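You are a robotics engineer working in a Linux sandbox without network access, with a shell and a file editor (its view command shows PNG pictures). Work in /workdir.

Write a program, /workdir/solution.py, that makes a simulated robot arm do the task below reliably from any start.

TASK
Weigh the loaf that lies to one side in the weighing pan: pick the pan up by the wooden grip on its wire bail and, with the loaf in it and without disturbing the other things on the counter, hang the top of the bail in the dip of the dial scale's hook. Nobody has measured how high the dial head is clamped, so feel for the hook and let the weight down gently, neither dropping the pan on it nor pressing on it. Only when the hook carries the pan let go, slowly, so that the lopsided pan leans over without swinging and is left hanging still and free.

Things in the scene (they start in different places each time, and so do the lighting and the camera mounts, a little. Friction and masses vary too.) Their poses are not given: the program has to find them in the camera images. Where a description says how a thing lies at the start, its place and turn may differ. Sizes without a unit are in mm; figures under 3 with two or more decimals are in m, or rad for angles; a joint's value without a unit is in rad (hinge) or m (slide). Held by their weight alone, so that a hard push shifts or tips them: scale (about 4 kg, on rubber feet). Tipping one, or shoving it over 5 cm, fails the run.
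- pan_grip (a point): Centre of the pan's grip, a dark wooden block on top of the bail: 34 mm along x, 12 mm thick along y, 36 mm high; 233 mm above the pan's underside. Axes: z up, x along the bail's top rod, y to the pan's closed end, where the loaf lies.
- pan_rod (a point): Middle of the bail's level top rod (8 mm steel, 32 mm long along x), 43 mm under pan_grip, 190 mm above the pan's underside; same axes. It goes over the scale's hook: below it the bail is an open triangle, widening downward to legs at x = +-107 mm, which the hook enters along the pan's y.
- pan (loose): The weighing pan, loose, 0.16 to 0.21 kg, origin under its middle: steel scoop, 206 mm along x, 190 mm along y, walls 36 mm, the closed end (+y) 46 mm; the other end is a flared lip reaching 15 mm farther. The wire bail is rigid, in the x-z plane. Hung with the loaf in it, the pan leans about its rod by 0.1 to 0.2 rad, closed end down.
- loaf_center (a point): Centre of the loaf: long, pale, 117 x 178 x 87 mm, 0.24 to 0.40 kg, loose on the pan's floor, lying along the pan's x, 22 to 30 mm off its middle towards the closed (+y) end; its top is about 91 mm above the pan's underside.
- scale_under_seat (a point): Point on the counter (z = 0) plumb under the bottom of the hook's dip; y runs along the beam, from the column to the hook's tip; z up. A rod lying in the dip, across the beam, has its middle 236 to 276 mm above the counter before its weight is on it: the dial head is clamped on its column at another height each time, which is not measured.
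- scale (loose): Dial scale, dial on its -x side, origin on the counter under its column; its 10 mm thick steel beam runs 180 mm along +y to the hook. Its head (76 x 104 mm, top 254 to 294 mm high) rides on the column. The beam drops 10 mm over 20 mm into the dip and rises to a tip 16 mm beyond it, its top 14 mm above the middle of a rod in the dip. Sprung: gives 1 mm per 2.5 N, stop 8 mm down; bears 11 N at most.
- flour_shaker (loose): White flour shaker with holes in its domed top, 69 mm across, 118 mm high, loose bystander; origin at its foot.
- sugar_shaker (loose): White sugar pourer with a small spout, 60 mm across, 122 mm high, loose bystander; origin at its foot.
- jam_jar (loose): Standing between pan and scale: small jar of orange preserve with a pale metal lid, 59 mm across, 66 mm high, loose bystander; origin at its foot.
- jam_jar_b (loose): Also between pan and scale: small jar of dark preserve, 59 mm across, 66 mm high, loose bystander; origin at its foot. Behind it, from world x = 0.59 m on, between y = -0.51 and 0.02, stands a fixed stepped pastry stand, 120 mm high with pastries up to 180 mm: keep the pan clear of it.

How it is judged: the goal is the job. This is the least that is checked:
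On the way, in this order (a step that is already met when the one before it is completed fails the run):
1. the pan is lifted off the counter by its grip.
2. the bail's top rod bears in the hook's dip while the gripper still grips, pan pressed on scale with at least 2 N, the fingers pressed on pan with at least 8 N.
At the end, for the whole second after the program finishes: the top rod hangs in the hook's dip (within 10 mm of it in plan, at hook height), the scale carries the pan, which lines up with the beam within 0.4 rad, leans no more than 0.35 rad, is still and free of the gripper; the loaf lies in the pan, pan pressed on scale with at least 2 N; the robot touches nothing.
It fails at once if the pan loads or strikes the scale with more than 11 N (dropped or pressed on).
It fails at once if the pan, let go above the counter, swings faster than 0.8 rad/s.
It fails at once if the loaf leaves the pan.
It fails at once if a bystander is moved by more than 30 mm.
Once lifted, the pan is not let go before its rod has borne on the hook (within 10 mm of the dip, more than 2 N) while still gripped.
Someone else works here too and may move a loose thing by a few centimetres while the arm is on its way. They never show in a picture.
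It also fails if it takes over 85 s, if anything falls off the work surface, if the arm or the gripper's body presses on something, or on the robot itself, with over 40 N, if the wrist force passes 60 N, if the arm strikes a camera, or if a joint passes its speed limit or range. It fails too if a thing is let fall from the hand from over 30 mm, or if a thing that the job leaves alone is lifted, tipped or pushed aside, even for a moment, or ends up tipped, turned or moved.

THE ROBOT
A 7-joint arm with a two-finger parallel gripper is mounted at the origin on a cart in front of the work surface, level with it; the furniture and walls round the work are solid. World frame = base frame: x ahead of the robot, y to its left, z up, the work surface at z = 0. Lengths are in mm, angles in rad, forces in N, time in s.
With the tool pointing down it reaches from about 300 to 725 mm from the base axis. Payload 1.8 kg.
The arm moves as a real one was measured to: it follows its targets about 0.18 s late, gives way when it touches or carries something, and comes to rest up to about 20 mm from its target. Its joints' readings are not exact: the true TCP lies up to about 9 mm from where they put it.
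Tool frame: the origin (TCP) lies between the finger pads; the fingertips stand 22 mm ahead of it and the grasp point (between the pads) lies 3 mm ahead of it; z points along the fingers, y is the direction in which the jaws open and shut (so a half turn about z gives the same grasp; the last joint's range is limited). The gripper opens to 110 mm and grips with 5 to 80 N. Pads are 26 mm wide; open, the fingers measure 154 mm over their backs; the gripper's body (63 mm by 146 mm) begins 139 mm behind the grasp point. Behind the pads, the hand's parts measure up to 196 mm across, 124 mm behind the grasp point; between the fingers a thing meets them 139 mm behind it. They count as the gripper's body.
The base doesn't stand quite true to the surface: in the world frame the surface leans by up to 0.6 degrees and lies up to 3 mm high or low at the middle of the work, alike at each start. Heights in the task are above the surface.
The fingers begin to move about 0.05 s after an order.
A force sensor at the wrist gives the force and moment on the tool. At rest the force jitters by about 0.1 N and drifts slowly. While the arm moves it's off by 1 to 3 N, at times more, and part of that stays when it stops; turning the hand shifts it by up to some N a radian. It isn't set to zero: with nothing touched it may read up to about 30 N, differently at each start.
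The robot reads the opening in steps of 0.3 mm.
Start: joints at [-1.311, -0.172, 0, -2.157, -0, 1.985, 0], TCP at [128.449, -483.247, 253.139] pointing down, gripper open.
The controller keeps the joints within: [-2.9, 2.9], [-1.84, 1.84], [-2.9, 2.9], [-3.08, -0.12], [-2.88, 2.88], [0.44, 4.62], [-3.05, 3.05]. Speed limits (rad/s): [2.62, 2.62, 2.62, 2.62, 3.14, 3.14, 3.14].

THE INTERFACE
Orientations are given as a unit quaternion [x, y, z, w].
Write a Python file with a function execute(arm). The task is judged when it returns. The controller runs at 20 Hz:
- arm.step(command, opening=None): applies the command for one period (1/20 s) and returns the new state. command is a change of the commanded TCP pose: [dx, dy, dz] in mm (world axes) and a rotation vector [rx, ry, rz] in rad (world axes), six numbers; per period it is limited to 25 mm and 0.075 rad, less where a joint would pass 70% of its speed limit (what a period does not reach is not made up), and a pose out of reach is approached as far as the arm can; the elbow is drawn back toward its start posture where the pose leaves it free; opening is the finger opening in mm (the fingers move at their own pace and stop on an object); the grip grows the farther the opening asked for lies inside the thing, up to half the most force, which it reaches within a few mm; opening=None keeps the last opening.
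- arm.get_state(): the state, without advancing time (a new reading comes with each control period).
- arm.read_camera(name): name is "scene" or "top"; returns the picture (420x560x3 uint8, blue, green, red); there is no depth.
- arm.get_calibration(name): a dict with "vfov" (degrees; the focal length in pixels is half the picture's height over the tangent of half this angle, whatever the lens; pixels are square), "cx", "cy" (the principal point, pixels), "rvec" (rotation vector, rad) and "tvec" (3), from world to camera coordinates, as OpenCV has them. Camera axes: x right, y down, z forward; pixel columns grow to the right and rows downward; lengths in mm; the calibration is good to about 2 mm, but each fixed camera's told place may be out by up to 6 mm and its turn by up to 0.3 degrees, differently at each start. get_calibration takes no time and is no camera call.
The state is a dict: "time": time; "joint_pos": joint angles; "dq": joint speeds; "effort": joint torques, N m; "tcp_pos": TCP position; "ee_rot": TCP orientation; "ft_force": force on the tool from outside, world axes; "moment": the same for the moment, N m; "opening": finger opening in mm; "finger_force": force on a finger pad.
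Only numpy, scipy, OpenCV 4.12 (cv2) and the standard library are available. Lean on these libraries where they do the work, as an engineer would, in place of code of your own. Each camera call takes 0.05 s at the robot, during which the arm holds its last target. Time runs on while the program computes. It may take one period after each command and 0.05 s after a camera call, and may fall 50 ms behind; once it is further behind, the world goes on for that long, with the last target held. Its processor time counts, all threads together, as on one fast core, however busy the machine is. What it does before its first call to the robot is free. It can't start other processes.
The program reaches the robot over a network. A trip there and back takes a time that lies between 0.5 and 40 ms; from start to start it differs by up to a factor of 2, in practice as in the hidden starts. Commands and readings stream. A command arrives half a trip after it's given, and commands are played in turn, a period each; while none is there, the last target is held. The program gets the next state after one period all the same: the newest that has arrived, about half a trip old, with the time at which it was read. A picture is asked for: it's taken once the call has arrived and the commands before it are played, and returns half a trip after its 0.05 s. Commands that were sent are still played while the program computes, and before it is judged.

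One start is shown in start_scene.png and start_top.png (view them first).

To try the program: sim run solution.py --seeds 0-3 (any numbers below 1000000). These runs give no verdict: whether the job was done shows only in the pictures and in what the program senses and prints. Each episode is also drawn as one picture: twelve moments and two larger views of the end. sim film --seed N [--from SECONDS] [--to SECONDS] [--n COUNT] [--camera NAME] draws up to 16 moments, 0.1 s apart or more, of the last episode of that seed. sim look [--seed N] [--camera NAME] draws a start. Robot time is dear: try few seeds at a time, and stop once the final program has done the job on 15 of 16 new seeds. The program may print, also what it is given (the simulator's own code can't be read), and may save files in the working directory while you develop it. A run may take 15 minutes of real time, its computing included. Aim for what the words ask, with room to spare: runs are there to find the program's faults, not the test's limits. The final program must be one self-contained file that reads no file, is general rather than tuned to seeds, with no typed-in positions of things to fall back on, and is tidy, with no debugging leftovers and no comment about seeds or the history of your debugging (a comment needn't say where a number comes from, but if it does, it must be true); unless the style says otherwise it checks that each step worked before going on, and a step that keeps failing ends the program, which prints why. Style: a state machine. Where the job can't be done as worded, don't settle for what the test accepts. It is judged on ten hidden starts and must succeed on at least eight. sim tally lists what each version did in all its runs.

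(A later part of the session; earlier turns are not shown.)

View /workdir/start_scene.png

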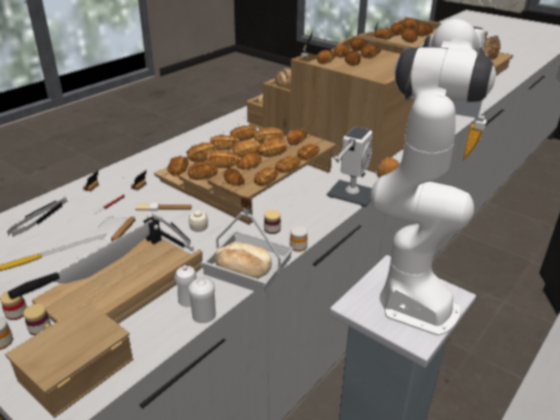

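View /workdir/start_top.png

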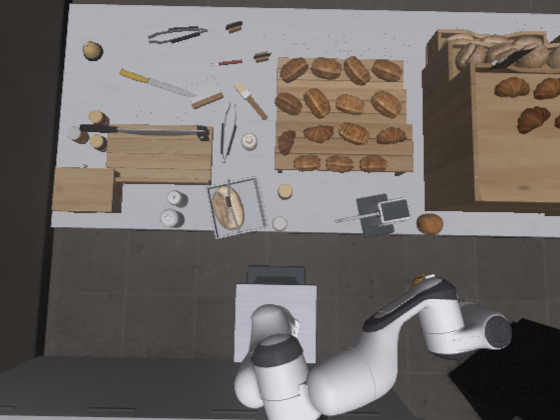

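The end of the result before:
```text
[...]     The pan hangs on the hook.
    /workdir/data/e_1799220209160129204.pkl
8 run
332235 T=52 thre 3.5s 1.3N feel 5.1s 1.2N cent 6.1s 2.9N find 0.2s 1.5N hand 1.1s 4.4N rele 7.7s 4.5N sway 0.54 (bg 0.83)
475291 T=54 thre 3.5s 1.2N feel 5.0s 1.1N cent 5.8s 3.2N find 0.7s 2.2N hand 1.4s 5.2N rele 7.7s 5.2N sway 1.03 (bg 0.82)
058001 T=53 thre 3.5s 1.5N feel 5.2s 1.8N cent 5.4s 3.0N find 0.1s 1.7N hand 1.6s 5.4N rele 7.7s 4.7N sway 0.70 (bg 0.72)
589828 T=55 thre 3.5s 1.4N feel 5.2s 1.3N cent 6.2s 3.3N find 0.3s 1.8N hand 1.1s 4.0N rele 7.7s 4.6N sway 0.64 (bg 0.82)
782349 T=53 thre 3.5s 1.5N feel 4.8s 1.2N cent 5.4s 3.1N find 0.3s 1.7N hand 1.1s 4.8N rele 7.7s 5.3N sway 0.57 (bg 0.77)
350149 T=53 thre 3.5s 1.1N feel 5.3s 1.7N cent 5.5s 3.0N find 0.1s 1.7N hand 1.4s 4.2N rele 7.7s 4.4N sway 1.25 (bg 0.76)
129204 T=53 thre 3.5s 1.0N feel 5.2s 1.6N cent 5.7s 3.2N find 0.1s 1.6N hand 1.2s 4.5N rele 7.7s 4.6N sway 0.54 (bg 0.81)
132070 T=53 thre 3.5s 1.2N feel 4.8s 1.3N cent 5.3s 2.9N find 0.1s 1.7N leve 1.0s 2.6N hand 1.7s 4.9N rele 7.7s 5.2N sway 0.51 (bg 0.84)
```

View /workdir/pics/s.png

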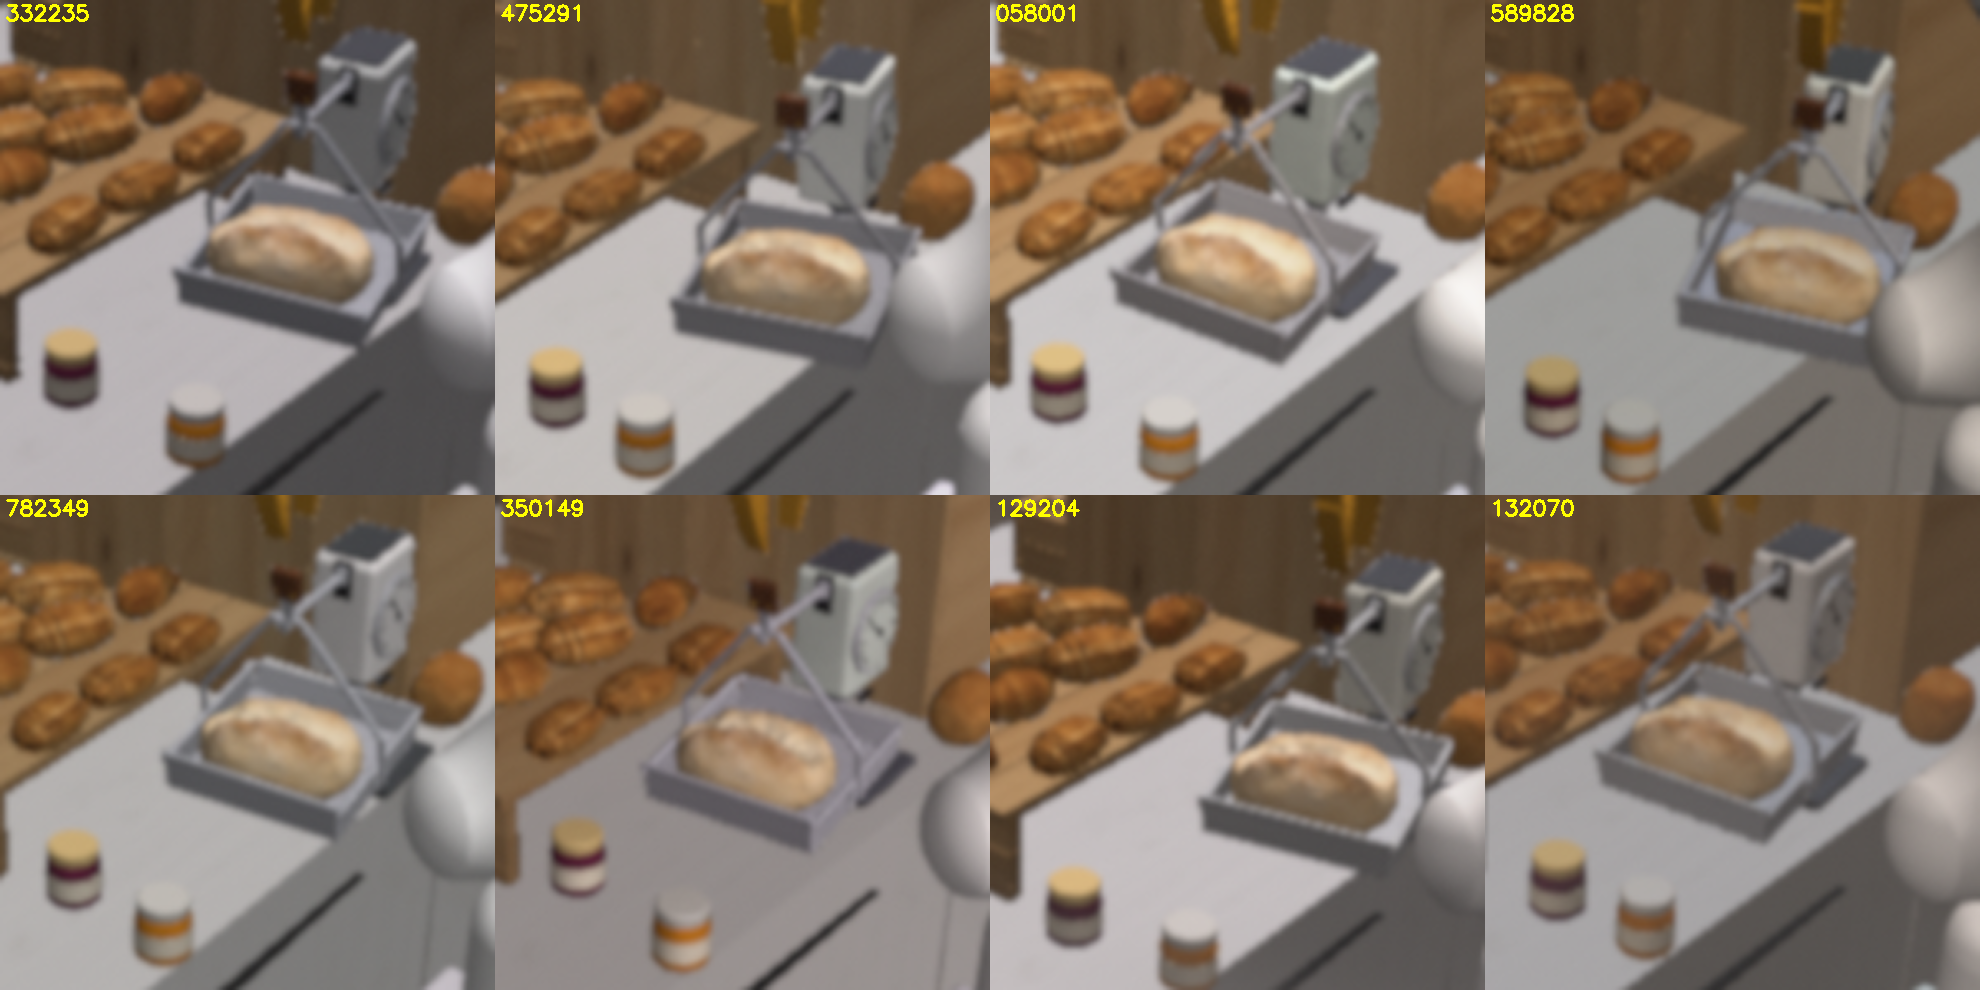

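```bash
cd /workdir; cat > mg.py <<'E'
import pickle,glob,sys,numpy as np
from scipy.ndimage import uniform_filter1d as U
from scipy.spatial.transform import Rotation as Ro
for f in sorted(glob.glob('data/e_*.pkl'))[-16:]:
    log,pics=pickle.load(open(f,'rb'));tg=np.array([l['tag'] for l in log]);g=lambda k:np.array([l[k] for l in log]);F=g('ft_force');M=g('moment');P=g('tcp_pos')
    def seg(n):
        i=np.where(tg==n)[0]
        if not len(i): return i
        b=np.where(np.diff(i)>1)[0];return i[b[-1]+1:] if len(b) else i
    o=f[-10:-4]
    for n in('straddle_grip','carry','thread','withdraw'):
        i=seg(n);o+=' %s %.1f'%(n[:4],np.linalg.norm(U(F[i[12:]]-F[i[:12]].mean(0),4,0),axis=1).max())
    i=seg('grasp');o+=' graspF %.1f noiseM %.3f'%(np.linalg.norm(F[i]-F[i[:12]].mean(0),axis=1).max(),np.abs(U(M[i[12:30],0]-M[i[:12],0].mean(),2)).max())
    i=seg('feel_for_hook');z=F[i[:12]].mean(0);k=i[12:][P[i[12:],2]>P[i[-1],2]+8];o+=' feelnoise %.2f'%U(F[k,2]-z[2],3).max()
    i=seg('centre_on_hook');ax=Ro.from_quat(log[i[0]]['ee_rot']).apply([1,0,0]);fx=U((F[i]-z)@ax,3);x=P[i]@ax;e=np.argmax(fx>1.9)
    k=np.where(x[:e]>x.min()+3)[0];o+=' fric %.1f back %.1f dz %.1f'%(fx[k].max() if len(k) else 0,np.abs(U((F[i]-z)@ax,4))[e:].max(),P[i[-1],2]-P[i[e],2])
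    i=seg('level_rod')
    if len(i): o+=' level %.1f'%np.abs(U((F[i]-z)@ax,4)).max()
    i=seg('release');k=i[g('finger_force')[i]<3];o+=' jolt %.2f lastff %.2f'%(np.abs(np.diff(M[k],axis=0)).max(),g('finger_force')[i[-1]])
    c=k[g('finger_force')[k]>0.01];o+=' free@%.0f'%g('opening')[c[-1]] if len(c) else ''
    print(o)
E
python3 mg.py
```

```bash
cd /workdir; cat solution.py
```

```text
120505 stra 1.1 carr 1.6 thre 1.1 with 1.0 graspF 2.3 noiseM 0.011 feelnoise 0.49 fric 0.6 back 2.2 dz -0.8 level 0.7 jolt 0.04 lastff 0.00 free@19
034851 stra 1.0 carr 1.7 thre 1.1 with 0.8 graspF 1.1 noiseM 0.020 feelnoise 0.49 fric 0.8 back 2.1 dz 5.8 jolt 0.06 lastff 0.00 free@22
802265 stra 0.7 carr 1.5 thre 0.9 with 0.9 graspF 1.5 noiseM 0.011 feelnoise 0.37 fric 0.8 back 2.0 dz -1.0 level 2.1 jolt 0.06 lastff 0.00 free@20
842527 stra 1.0 carr 1.8 thre 1.0 with 1.0 graspF 1.9 noiseM 0.013 feelnoise 0.38 fric 0.6 back 2.1 dz 0.8 jolt 0.05 lastff 0.00 free@19
643255 stra 0.8 carr 1.4 thre 0.9 with 0.8 graspF 0.8 noiseM 0.016 feelnoise 0.43 fric 0.9 back 2.3 dz 0.5 jolt 0.08 lastff 0.00 free@20
425797 stra 0.7 carr 1.4 thre 1.0 with 0.7 graspF 1.0 noiseM 0.008 feelnoise 0.46 fric 0.6 back 2.4 dz -0.8 jolt 0.06 lastff 0.00 free@19
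433135 stra 1.1 carr 1.5 thre 1.0 with 1.1 graspF 1.2 noiseM 0.010 feelnoise 0.34 fric 0.7 back 2.3 dz 0.5 jolt 0.05 lastff 0.00 free@20
506414 stra 1.0 carr 1.4 thre 1.3 with 1.0 graspF 1.1 noiseM 0.011 feelnoise 0.38 fric 0.9 back 2.2 dz 0.5 jolt 0.04 lastff 0.00 free@19
332235 stra 0.8 carr 1.7 thre 0.8 with 0.7 graspF 0.8 noiseM 0.011 feelnoise 0.28 fric 0.8 back 2.1 dz 0.7 jolt 0.05 lastff 0.00 free@20
475291 stra 0.7 carr 2.5 thre 0.9 with 0.9 graspF 2.8 noiseM 0.014 feelnoise 0.38 fric 1.0 back 2.5 dz 0.6 jolt 0.06 lastff 0.00 free@20
058001 stra 0.8 carr 1.3 thre 1.1 with 1.0 graspF 1.0 noiseM 0.019 feelnoise 0.30 fric 0.4 back 2.4 dz 0.6 jolt 0.04 lastff 0.00 free@22
589828 stra 0.9 carr 1.4 thre 0.9 with 0.9 graspF 1.1 noiseM 0.015 feelnoise 0.67 fric 0.7 back 2.3 dz 0.6 jolt 0.06 lastff 0.00 free@20
782349 stra 0.9 carr 1.6 thre 0.9 with 1.3 graspF 1.1 noiseM 0.015 feelnoise 0.25 fric 0.5 back 2.5 dz 0.4 jolt 0.04 lastff 0.00 free@21
350149 stra 0.8 carr 1.8 thre 0.7 with 1.2 graspF 1.6 noiseM 0.014 feelnoise 0.44 fric 0.6 back 2.2 dz 0.1 jolt 0.04 lastff 0.00 free@23
129204 stra 0.7 carr 2.0 thre 0.6 with 0.7 graspF 1.1 noiseM 0.009 feelnoise 0.55 fric 0.5 back 2.7 dz 0.3 jolt 0.06 lastff 0.00 free@20
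132070 stra 0.9 carr 1.4 thre 0.7 with 1.1 graspF 2.1 noiseM 0.018 feelnoise 0.25 fric 0.6 back 2.3 dz -0.1 level 0.7 jolt 0.04 lastff 0.00 free@22
```

```text
"""Hang the weighing pan, with its loaf, on the dial scale's hook.

The cameras give the places of pan and scale to within about a centimetre; the
rest is done by feel. Units are mm, rad, N and s.
"""
from collections import deque, namedtuple

import cv2
import numpy as np
from scipy.ndimage import map_coordinates
from scipy.optimize import minimize
from scipy.spatial.transform import Rotation

cv2.setNumThreads(1)

EX, EY, EZ = np.eye(3)
PERIOD = 0.05
TIME_LIMIT = 84.0
REACH = 725.0

# The pan; heights are above its underside.
ROD_HEIGHT = 190.0
GRIP_THICKNESS = 12.0
HALF_WIDTH = 111.0                        # over the bail's legs
LOAF_CENTRE = np.array([0.0, 26.0, 50.0])
LEAST_LEAN = 0.1
ROD_PLAY = 13.0                           # from its middle on the beam until a leg of the bail meets it

# The scale.
HEAD_HEIGHT = 274.0                       # middle of the range of the head's top
SEAT = np.array([0.0, 180.0, -18.0])      # a rod in the dip, from the middle of the head's top

# The fixed pastry stand: the ends of its front edge.
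STAND_EDGE = np.array([[590.0, -510.0, 120.0], [590.0, 20.0, 120.0]])
STAND_MARGIN = 20.0                       # kept free while the pan is moved

# The motion. Places are those of the rod, or of where it would be if the pan were held.
ROD_AHEAD = 55.0                          # from the TCP, along the fingers
TRAVEL_HEIGHT = 330.0                     # the empty hand clears the scale
CARRY_HEIGHT = 380.0                      # the pan clears the pastries
HOVER = 65.0                              # above the rod, before going down around the grip
STAND_OFF = 75.0                          # in front of the dip, before threading
OVER_HOOK = 40.0                          # above the seat, while threading
SIDE_STEP = 12.0                          # to the dial's side, away from the pastry stand, while threading
OPEN = 56.0
LIGHT_LOAD = 1.6                          # on the hook, while feeling along it


class StepFailed(Exception):
    """A step did not work; `resume` is the state to try again from, if there is one."""

    def __init__(self, why, resume=None):
        super().__init__(why)
        self.resume = resume


def turn(yaw):
    return cv2.Rodrigues(yaw * EZ)[0]


def pointing_down(yaw, roll=0.0, lean=0.0):
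    """The hand's orientation for a pan that is rolled +x side down and leans closed end down."""
    return Rotation.from_euler("xyz", [np.pi - lean, roll, yaw])


# ------------------------------------------------------------------------------ seeing

Pose = namedtuple("Pose", "origin yaw")


class View:
    """A picture with its calibration, sampled at points of the world."""

    def __init__(self, image, calibration):
        self.image = image
        self.rot = cv2.Rodrigues(np.asarray(calibration["rvec"], float))[0]
        self.eye = -self.rot.T @ np.asarray(calibration["tvec"], float)
        self.focal = image.shape[0] / 2 / np.tan(np.radians(calibration["vfov"]) / 2)
        self.centre = np.array([calibration["cx"], calibration["cy"]])
        blue, green, red = cv2.split(cv2.GaussianBlur(image.astype(np.float32), (0, 0), 0.6))
        self.layers = {"light": np.log(green + 20), "blue": np.log(blue + 20),
                       "warm": 2 * (red - blue) / (red + blue + 20)}

    def project(self, points):
        local = (points - self.eye) @ self.rot.T
        return self.focal * local[..., :2] / local[..., 2:] + self.centre

    def along_ray(self, point, z):
        """Where the line of sight through `point` passes the height(s) z."""
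        return self.eye + np.multiply.outer((z - self.eye[2]) / (point[2] - self.eye[2]), point - self.eye)

    def sample(self, layer, points):
        uv = self.project(points)
        return map_coordinates(self.layers[layer], [uv[..., 1], uv[..., 0]], order=1, mode="nearest")

    def patch(self, point, half):
        """The square of the picture around a point, `half` pixels to each side."""
        centre = tuple(map(float, self.project(point)))
        return cv2.getRectSubPix(self.image, (2 * half + 1, 2 * half + 1), centre)


class Model:
    """A thing's looks, as pairs of its points of which the first is the brighter in some layer."""

    def __init__(self, pairs):
        self.pairs = {layer: np.concatenate([np.stack(p[1:]) for p in pairs if p[0] == layer], axis=1)
                      for layer in sorted({p[0] for p in pairs})}
        self.count = sum(points.shape[1] for points in self.pairs.values())

    def score(self, view, origin, yaw):
        """Mean contrast of the pairs, for one origin or an array of them."""
        total = 0.0
        for layer, points in self.pairs.items():
            values = view.sample(layer, points @ turn(yaw).T + np.asarray(origin)[..., None, None, :])
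            total = total + np.tanh((values[..., 0, :] - values[..., 1, :]) / 0.6).sum(-1)
        return total / self.count


def edge(start, end, to_bright, count):
    line = np.linspace(start, end, count)
    return [("light", line + to_bright, line - to_bright)]


def bright_line(start, end, aside, count, layer="light"):
    line = np.linspace(start, end, count)
    return [(layer, line, line + aside), (layer, line, line - aside)]


def dark_line(*args):
    return [(layer, beside, line) for layer, line, beside in bright_line(*args)]


def dark_box(width, length, z, gap, count):
    x, y = width / 2, length / 2
    return [pair for s in (-1, 1)
            for pair in edge([s * x, -0.75 * y, z], [s * x, 0.75 * y, z], s * gap * EX, count)
            + edge([-0.7 * x, s * y, z], [0.7 * x, s * y, z], s * gap * EY, count)]


def loaf_outline():
    angle = np.linspace(0, 2 * np.pi, 20, endpoint=False)
    ring = np.c_[np.cos(angle), np.sin(angle), np.zeros_like(angle)]
    return [("warm", LOAF_CENTRE + ring * [78, 46, 0], LOAF_CENTRE + ring * [100, 72, 0])]


# The grip, the loaf and the bail's legs across it; origin under the pan's middle.
PAN_FROM_TOP = Model(dark_box(34, 12, 248, 3, 5) + loaf_outline()
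                     + dark_line([30, 0, 176], [70, 0, 130], 7 * EY, 10, "warm")
                     + dark_line([-30, 0, 176], [-70, 0, 130], 7 * EY, 10, "warm"))
# The head's dark lid, the beam and the hook; origin in the middle of the head's top.
HEAD_FROM_TOP = Model(dark_box(60, 88, 0, 3, 8)
                      + bright_line([0, 62, -18], [0, 158, -18], 5.5 * EX, 14)
                      + bright_line([0, 180, -25], [0, 194, -10], 5.5 * EX, 3))
HEAD_FROM_SIDE = Model(dark_box(60, 88, 0, 5, 6)
                       + bright_line([0, 75, -18], [0, 160, -18], 11 * EZ, 8, "blue")
                       + bright_line([0, 180, -27], [0, 194, -11], 8 * EX, 4, "blue"))
# The outline of the scale's dark foot; origin on the counter.
FOOT_FROM_SIDE = Model(edge([80, -50, 20], [80, 50, 20], 5 * EX, 8)
                       + edge([-80, -40, 5], [-80, 50, 5], -5 * EX, 5)
                       + edge([-70, 62, 5], [70, 62, 5], 6 * EY, 10)
                       + edge([35, -62, 20], [72, -62, 20], -6 * EY, 5))


def grid(xs, ys, z):
    return np.stack(np.meshgrid(xs, ys, [z], indexing="ij"), axis=-1)[:, :, 0]


def disc(size):
    return cv2.getStructuringElement(cv2.MORPH_ELLIPSE, (size, size))


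def climb(score, start, step):
    """The local maximum of `score` near `start`, and its value."""
    simplex = np.vstack([np.zeros(len(step)), np.eye(len(step))])
    best = minimize(lambda u: -score(np.add(start, u * step)), simplex[0], method="Nelder-Mead",
                    options={"initial_simplex": simplex, "xatol": 0.03, "fatol": 1e-4})
    return np.add(start, best.x * step), -best.fun


def fit(view, model, pose):
    """Refine a pose in plan; returns it with its score."""
    z = pose.origin[2]
    (x, y, yaw), score = climb(lambda p: model.score(view, [p[0], p[1], z], p[2]),
                               [*pose.origin[:2], pose.yaw], [2, 2, 0.03])
    return Pose(np.array([x, y, z]), (yaw + np.pi) % (2 * np.pi) - np.pi), score


def scan(top, model, origin, yaws):
    """The best fit within a centimetre of `origin`, in any of the turns `yaws`."""
    steps = np.arange(-9, 10, 3)
    near = grid(origin[0] + steps, origin[1] + steps, origin[2]).reshape(-1, 3)
    scores = np.array([model.score(top, near, yaw) for yaw in yaws])
    i, j = np.unravel_index(scores.argmax(), scores.shape)
    return fit(top, model, Pose(near[j], yaws[i]))


def search(top, model, salience, feature_z, origin_z):
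    """The best fit, in any turn, at the most salient spots within the arm's reach."""
    points = grid(np.arange(300, REACH, 3), np.arange(-REACH, REACH, 3), feature_z)
    heat = salience(top.sample("light", points), top.sample("warm", points))
    heat[np.hypot(points[..., 0], points[..., 1]) > REACH + 35] = -np.inf
    fits = []
    for _ in range(4):
        i, j = np.unravel_index(heat.argmax(), heat.shape)
        cv2.circle(heat, (int(j), int(i)), 15, -np.inf, -1)
        fits.append(scan(top, model, np.r_[points[i, j, :2], origin_z], np.arange(-np.pi, np.pi, 0.05)))
    return max(fits, key=lambda f: f[1])


def find_pan(top):
    """The pan's pose and the score of its fit."""
    def small_dark_wood(light, warm):
        hollow = cv2.erode(cv2.morphologyEx(light, cv2.MORPH_BLACKHAT, disc(9)), disc(3))
        on_pale = cv2.blur(light, (21, 21)) > np.median(light) - 0.3
        return cv2.blur(hollow * np.clip(warm, 0, 0.5), (7, 7)) * on_pale

    return search(top, PAN_FROM_TOP, small_dark_wood, 245.0, 0.0)


def find_head(top, scene):
    """The pose of the scale's head and the scores of its fits from the top and from the side.

    The height is taken from head and foot in the one scene picture, so that the
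    errors in the cameras' told places do not enter it.
    """
    def dark_grey_lid(light, warm):
        hollow = cv2.morphologyEx(light, cv2.MORPH_BLACKHAT, disc(27)) - np.clip(warm, 0, None)
        return cv2.blur(cv2.erode(hollow, disc(15)), (9, 9))

    def add_height(rough):
        def score(head):
            return (2 * HEAD_FROM_SIDE.score(scene, head, rough.yaw)
                    + FOOT_FROM_SIDE.score(scene, head * [1, 1, 0], rough.yaw)) / 3

        heads = top.along_ray(rough.origin, HEAD_HEIGHT + np.arange(-24, 25, 4))
        shifts = grid(np.arange(-24, 25, 4), np.arange(-30, 31, 6), 0.0).reshape(-1, 3)
        trials = (heads[:, None] + shifts).reshape(-1, 3)
        head, side_score = climb(score, trials[score(trials).argmax()], [2, 3, 2])
        return *fit(top, HEAD_FROM_TOP, Pose(top.along_ray(rough.origin, head[2]), rough.yaw)), side_score

    # The lid looks the same after a half turn: the side view tells where the beam is.
    one_way, _ = search(top, HEAD_FROM_TOP, dark_grey_lid, HEAD_HEIGHT, HEAD_HEIGHT)
    other_way, _ = scan(top, HEAD_FROM_TOP, one_way.origin, one_way.yaw + np.pi + np.arange(-0.3, 0.3, 0.03))
    return max(add_height(one_way), add_height(other_way), key=lambda f: f[2])


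def find_stand(top):
    """The x at which the top camera sees the stand's wooden front edge."""
    line = np.linspace(*STAND_EDGE, 60)
    shifts = np.arange(-20, 20, 0.5)
    scores = Model([("warm", line + 3 * EX, line - 3 * EX)]).score(top, np.outer(shifts, EX), 0.0)
    return STAND_EDGE[0, 0] + shifts[scores.argmax()]


def drift(before, now, point, half):
    """How many pixels what was seen around `point` has shifted; infinite if it is not found again."""
    margin, zoom = 12, 4
    field, template = (cv2.resize(patch, None, fx=zoom, fy=zoom, interpolation=cv2.INTER_CUBIC)
                       for patch in (now.patch(point, half + margin), before.patch(point, half)))
    _, likeness, _, place = cv2.minMaxLoc(cv2.matchTemplate(field, template, cv2.TM_CCOEFF_NORMED))
    return np.linalg.norm(np.divide(place, zoom) - margin) if likeness > 0.6 else np.inf


# ------------------------------------------------------------------------------ moving

class Hand:
    """Steers the rod's place and the hand's orientation, making up for the arm's sag and friction."""

    LAG = 5             # periods from a command to the reading that shows it
    GAIN = 0.12         # share of the tracking error made up per period
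    GIVE = 0.25         # mm per period and N of force error

    def __init__(self, arm):
        self.arm = arm
        self.wrenches = deque(maxlen=12)
        self.zero = np.zeros(6)
        self._read(arm.get_state())
        self.sent_rot = self.rot
        self.goals = deque([(self.place, self.rot)] * self.LAG, maxlen=self.LAG)

    def _read(self, state):
        self.state = state
        self.rot = Rotation.from_quat(state["ee_rot"])
        self.place = state["tcp_pos"] + self.rot.apply(ROD_AHEAD * EZ)
        self.wrenches.append(np.r_[state["ft_force"], state["moment"]])

    @property
    def goal(self):
        return self.goals[-1][0]

    def wrench(self, count=3):
        """Force and moment since the last tare, averaged over the newest readings."""
        return np.mean(list(self.wrenches)[-count:], axis=0) - self.zero

    def force(self, count=3):
        return self.wrench(count)[:3]

    def tare(self):
        self.wait(0.6)
        self.zero = np.mean(self.wrenches, axis=0)

    def look(self, name):
        return View(self.arm.read_camera(name), self.arm.get_calibration(name))

    def _send(self, shift, spin, opening):
        if self.state["time"] > TIME_LIMIT:
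            raise StepFailed("out of time")
        rot = Rotation.from_rotvec(spin) * self.sent_rot
        move = shift + self.sent_rot.apply(ROD_AHEAD * EZ) - rot.apply(ROD_AHEAD * EZ)
        self.sent_rot = rot
        self._read(self.arm.step(np.r_[move, spin], opening))

    def wait(self, seconds, opening=None):
        """Leave the commanded pose as it is."""
        for _ in range(round(seconds / PERIOD)):
            self.goals.append(self.goals[-1])
            self._send(np.zeros(3), np.zeros(3), opening)

    def step(self, place=None, rot=None, feel=(), opening=None):
        """One period toward a pose; along each (axis, force) in `feel`, toward that force instead."""
        (due_place, due_rot), (last_place, last_rot) = self.goals[0], self.goals[-1]
        place = last_place if place is None else place
        rot = last_rot if rot is None else rot
        gain = self.GAIN / (1 + (np.linalg.norm(place - due_place) / 15) ** 2)
        shift = place - last_place + gain * (due_place - self.place)
        spin = (rot * last_rot.inv()).as_rotvec() + gain * (due_rot * self.rot.inv()).as_rotvec()
        for axis, force in feel:
            give = np.clip(self.GIVE * (self.force() @ axis - force), -0.6, 0.6)
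            shift = shift + (give - shift @ axis) * axis
            place = place + ((self.place - place) @ axis) * axis
        self.goals.append((place, rot))
        self._send(shift, spin, opening)

    def halt(self):
        """Take the present place as the goal."""
        self.goals.extend([(self.place, self.goals[-1][1])] * self.LAG)

    def move(self, place, rot=None, speed=100.0, feel=(), limit=np.inf, opening=None, settle=0.0):
        """Move smoothly along a line. Returns False, halted, if the force across `feel` passes `limit`."""
        start, start_rot = self.goals[-1]
        spin = np.zeros(3) if rot is None else (rot * start_rot.inv()).as_rotvec()
        seconds = max(np.linalg.norm(place - start) / speed, np.linalg.norm(spin) * 250 / speed, 0.6)
        ramp = (1 - np.cos(np.linspace(0, np.pi, round(seconds / PERIOD) + 1)[1:])) / 2
        for u in np.r_[ramp, np.ones(round(settle / PERIOD))]:
            self.step(start + u * (place - start), Rotation.from_rotvec(u * spin) * start_rot, feel, opening)
            force = self.force(4)
            if np.linalg.norm(force - sum((force @ axis) * axis for axis, _ in feel)) > limit:
                self.halt()
                return False
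        return True

    def probe(self, direction, distance, resistance, feel=()):
        """Creep on, slowing as the force builds up, until something resists; returns that place or None."""
        start = self.place
        for _ in range(round(8 / PERIOD)):
            self.step(feel=[*feel, (direction, -resistance - 1.1)])
            if -self.force() @ direction > resistance:
                return self.place
            if (self.place - start) @ direction > distance:
                break
        return None

    def bear(self, feel, seconds):
        """Hold the forces in `feel` until they are met; returns whether they were."""
        for period in range(round(seconds / PERIOD)):
            self.step(feel=feel)
            if period >= 10 and all(abs(self.force(8) @ axis - force) < 0.35 for axis, force in feel):
                return True
        return False


# ------------------------------------------------------------------------------ the job

class Job:
    """The states. Each does its step, checks it, and returns the next state."""

    def __init__(self, arm):
        self.hand = Hand(arm)
        self.pan = self.head = None                 # poses by the top camera
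        self.pan_scene = self.head_scene = None     # scene pictures from when they were found
        self.offset = np.zeros(3)                   # the arm's reading of a place less the camera's
        self.weight = None
        self.lookout = None                         # where the held pan hides nothing of the scale
        self.seat = None                            # the rod's place in the dip
        self.yaw = self.roll = None                 # how the pan is brought to the hook

    def gripping(self):
        state = self.hand.state
        return abs(state["opening"] - GRIP_THICKNESS) < 4 and state["finger_force"] > 20

    def check_pan_in_place(self):
        loaf = self.pan.origin + turn(self.pan.yaw) @ LOAF_CENTRE
        if drift(self.pan_scene, self.hand.look("scene"), loaf, 22) > 1.2:
            raise StepFailed("the pan was moved", self.clear_view_of_pan)

    def resting(self):
        """The forces with which the rod lies lightly in the dip, against the hook's tip."""
        return [(EZ, LIGHT_LOAD), (turn(self.yaw) @ EY, -0.3)]

    def look_for_pan(self):
        self.pan_scene = self.hand.look("scene")
        self.pan, score = find_pan(self.hand.look("top"))
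        if score < 0.26:
            raise StepFailed("the pan is not to be seen", self.look_for_pan)
        return self.approach

    def approach(self):
        hand, rod = self.hand, self.pan.origin + ROD_HEIGHT * EZ
        hand.move(np.r_[hand.goal[:2], TRAVEL_HEIGHT], speed=170, opening=OPEN)
        hand.move(np.r_[rod[:2], TRAVEL_HEIGHT], pointing_down(self.pan.yaw), speed=250)
        hand.move(rod + HOVER * EZ, settle=0.6)
        if np.linalg.norm(hand.place - hand.goal) > 10:
            raise StepFailed("the hand did not arrive over the pan", self.approach)
        return self.look_for_hook

    def look_for_hook(self):
        """Done before the grasp, to know that the pan can hang there, and again before carrying it."""
        self.head_scene, top = self.hand.look("scene"), self.hand.look("top")
        self.head, top_score, side_score = find_head(top, self.head_scene)
        if top_score < 0.27 or side_score < 0.18:
            raise StepFailed("the scale is not to be seen", self.look_for_hook)
        seat = self.head.origin + turn(self.head.yaw) @ SEAT
        self.seat = seat + self.offset

        # Near the pastry stand the pan is kept parallel to it, and its bottom is swung away from it.
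        room = find_stand(top) - seat[0] - HALF_WIDTH
        if room < -4:
            raise StepFailed(f"hung on this hook, the pan would reach {-room:.0f} mm into the pastry stand")
        most_yaw = max(room - STAND_MARGIN, 0.0) / 110
        self.yaw = np.clip(self.head.yaw, -most_yaw, most_yaw)
        self.roll = max(STAND_MARGIN - room, 0.0) / 130
        return self.carry if self.gripping() else self.straddle_grip

    def straddle_grip(self):
        hand = self.hand
        hand.tare()
        self.check_pan_in_place()
        if not hand.move(self.pan.origin + ROD_HEIGHT * EZ, speed=35, limit=3.0, settle=0.8):
            raise StepFailed("the fingers met something on the way down", self.clear_view_of_pan)
        self.check_pan_in_place()
        return self.grasp

    def grasp(self):
        """Close until one finger touches, then centre on the grip, so as not to shove the pan."""
        hand = self.hand
        along, across, _ = turn(self.pan.yaw).T
        hand.tare()
        for opening in np.arange(OPEN, GRIP_THICKNESS, -0.7):
            hand.wait(PERIOD, opening)
            moment = hand.wrench(2)[3:] @ along
            if abs(moment) > 0.07:
                gap = max(hand.state["opening"] - GRIP_THICKNESS, 0.0) / 2
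                hand.move(hand.goal + np.sign(moment) * gap * across, speed=12,
                          opening=hand.state["opening"], settle=0.6)
                break
        for opening in np.arange(hand.state["opening"], 4, -1.0):
            hand.wait(PERIOD, opening)
        hand.wait(0.4, 0.0)
        if not self.gripping():
            hand.wait(0.8, OPEN)
            raise StepFailed("the fingers did not close on the grip", self.clear_view_of_pan)
        hand.halt()
        self.offset = hand.place - (self.pan.origin + ROD_HEIGHT * EZ)
        return self.lift

    def lift(self):
        hand = self.hand
        hand.move(hand.goal + 15 * EZ, speed=15)
        self.lookout = np.r_[hand.goal[:2], CARRY_HEIGHT]
        hand.move(self.lookout, speed=90, settle=0.3)
        hand.wait(0.6)
        self.weight = -hand.force(12)[2]
        if not (self.gripping() and 3.0 < self.weight < 7.0):
            raise StepFailed(f"the hand carries {self.weight:.1f} N, which is not the pan with the loaf")
        return self.look_for_hook

    def carry(self):
        hand = self.hand
        front = self.seat + turn(self.head.yaw) @ [-SIDE_STEP, STAND_OFF, OVER_HOOK]
        hand.tare()
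        if not (hand.move(np.r_[front[:2], CARRY_HEIGHT], pointing_down(self.yaw, self.roll),
                          speed=120, limit=5.0, settle=0.3)
                and hand.move(front, speed=50, limit=5.0, settle=0.5)):
            raise StepFailed("the pan met something on the way to the scale", self.clear_view_of_hook)
        if not self.gripping():
            raise StepFailed("the pan has slipped from the fingers")
        return self.thread

    def thread(self):
        """Pass the bail over the hook's tip."""
        hand = self.hand
        hand.tare()
        unhidden_corner = self.head.origin + turn(self.head.yaw) @ [-25, -10, 0]
        if drift(self.head_scene, hand.look("scene"), unhidden_corner, 8) > 1.2:
            raise StepFailed("the scale was moved", self.clear_view_of_hook)
        over_dip = self.seat + turn(self.head.yaw) @ [-SIDE_STEP, -1, OVER_HOOK]
        if not hand.move(over_dip, speed=32, limit=2.2, settle=0.5):
            raise StepFailed("the pan met something on the way over the hook", self.clear_view_of_hook)
        return self.feel_for_hook

    def feel_for_hook(self):
        self.hand.tare()
        if self.hand.probe(-EZ, OVER_HOOK + 18, 0.9) is None:
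            raise StepFailed("no hook was felt under the rod", self.rise_off_hook)
        if self.hand.place[2] - self.seat[2] > 17:
            raise StepFailed("the pan came down on something higher than the dip", self.rise_off_hook)
        return self.find_dip

    def find_dip(self):
        """Draw the rod outward, resting lightly, until the hook's rising tip stops it."""
        if self.hand.probe(turn(self.yaw) @ EY, 25, 0.9, [(EZ, LIGHT_LOAD)]) is None:
            raise StepFailed("the rod does not lie in the dip", self.rise_off_hook)
        return self.centre_on_hook

    def centre_on_hook(self):
        """Slide the rod until a leg of the bail meets the beam, then back to its middle.

        On the way back the hand tilts the pan about the rod, the way it wants to lean.
        """
        hand = self.hand
        end = hand.probe(-turn(self.yaw) @ EX, 40, 1.9, self.resting())
        if end is None:
            raise StepFailed("the bail's leg was not felt against the hook", self.rise_off_hook)
        leaning = pointing_down(self.yaw, self.roll, LEAST_LEAN)
        middle = end + leaning.apply(ROD_PLAY * EX)
        hand.halt()
        if not hand.move(middle, leaning, speed=9, feel=self.resting(), limit=4.0, settle=0.8):
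            raise StepFailed("the rod does not slide to its middle", self.rise_off_hook)
        if middle[2] - hand.place[2] > 4:
            raise StepFailed("the rod had not yet come down into the dip", self.centre_on_hook)
        if hand.place[2] - middle[2] > 3.5 or hand.place[2] - self.seat[2] > 13:
            raise StepFailed("something stands under the pan, so that it cannot hang free")
        return self.level_rod if self.roll > 0 else self.hand_over

    def level_rod(self):
        """Undo the roll that kept the pan away from the pastry stand."""
        hand = self.hand
        if not hand.move(hand.goal, pointing_down(self.yaw, 0.0, LEAST_LEAN),
                         speed=12, feel=self.resting(), limit=1.8, settle=0.4):
            raise StepFailed("the pan meets the pastry stand and cannot hang free")
        return self.hand_over

    def hand_over(self):
        """Let the hook take the pan's weight, no more, with no pull to any side."""
        if not self.hand.bear([(EZ, self.weight), (EX, 0.0), (EY, 0.0)], 5.0):
            raise StepFailed("the hook does not take the pan's weight", self.hand_over)
        return self.release

    def release(self):
        """Open slowly: the grip follows a finger until the pan hangs plumb."""
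        hand = self.hand
        for opening in np.r_[np.arange(9, 15, 0.12), np.arange(15, 30, 0.22), np.arange(30, OPEN, 1.0)]:
            hand.wait(PERIOD, opening)
        hand.wait(0.4)
        if hand.state["finger_force"] > 0.3:
            raise StepFailed("the pan still leans on a finger")
        return self.withdraw

    def withdraw(self):
        hand = self.hand
        hand.halt()
        hand.tare()
        self.pan_scene = hand.look("scene")
        if not hand.move(hand.goal - hand.rot.apply(75 * EZ), speed=40, limit=3.0):
            raise StepFailed("the hand caught on something as it rose")
        return self.watch

    def watch(self):
        """See that the pan stayed where it was let go, and that it hangs still."""
        hand = self.hand
        loaf = self.seat - self.offset + turn(self.yaw) @ LOAF_CENTRE - ROD_HEIGHT * EZ
        first = hand.look("scene")
        if drift(self.pan_scene, first, loaf, 22) > 4:
            raise StepFailed("the pan did not stay where it was let go")
        for _ in range(4):
            hand.wait(0.2)
            if drift(first, hand.look("scene"), loaf, 22) > 0.4:
                hand.wait(2.0)
                raise StepFailed("the pan is swinging", self.watch)
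        return None

    # Ways back, after a step has failed.

    def clear_view_of_pan(self):
        hand = self.hand
        hand.move(np.r_[hand.goal[:2], TRAVEL_HEIGHT], speed=130, opening=OPEN)
        hand.move(turn(-0.7) @ hand.goal, speed=220, settle=0.3)
        return self.look_for_pan

    def rise_off_hook(self):
        hand = self.hand
        if not hand.move(np.r_[hand.goal[:2], self.seat[2] + OVER_HOOK], pointing_down(self.yaw, self.roll),
                         speed=30, limit=6.0, settle=0.3):
            raise StepFailed("the pan is caught on the hook")
        return self.clear_view_of_hook

    def clear_view_of_hook(self):
        hand, outward = self.hand, turn(self.head.yaw) @ EY
        back = max(STAND_OFF - (hand.goal - self.seat) @ outward, 0.0)
        hand.move(hand.goal + back * outward, speed=50)
        hand.move(np.r_[hand.goal[:2], CARRY_HEIGHT])
        hand.move(self.lookout, speed=140, settle=0.3)
        return self.look_for_hook


def execute(arm):
    job = Job(arm)
    state, failures = job.look_for_pan, {}
    while state is not None:
        try:
            state = state()
        except StepFailed as failure:
            name = state.__name__
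            failures[name] = failures.get(name, 0) + 1
            if failure.resume is None or failures[name] >= 3:
                print(f"Stopped in {name}: {failure}.")
                return
            print(f"{name}: {failure}; trying again.")
            state = failure.resume
    print("The pan hangs on the hook.")
```

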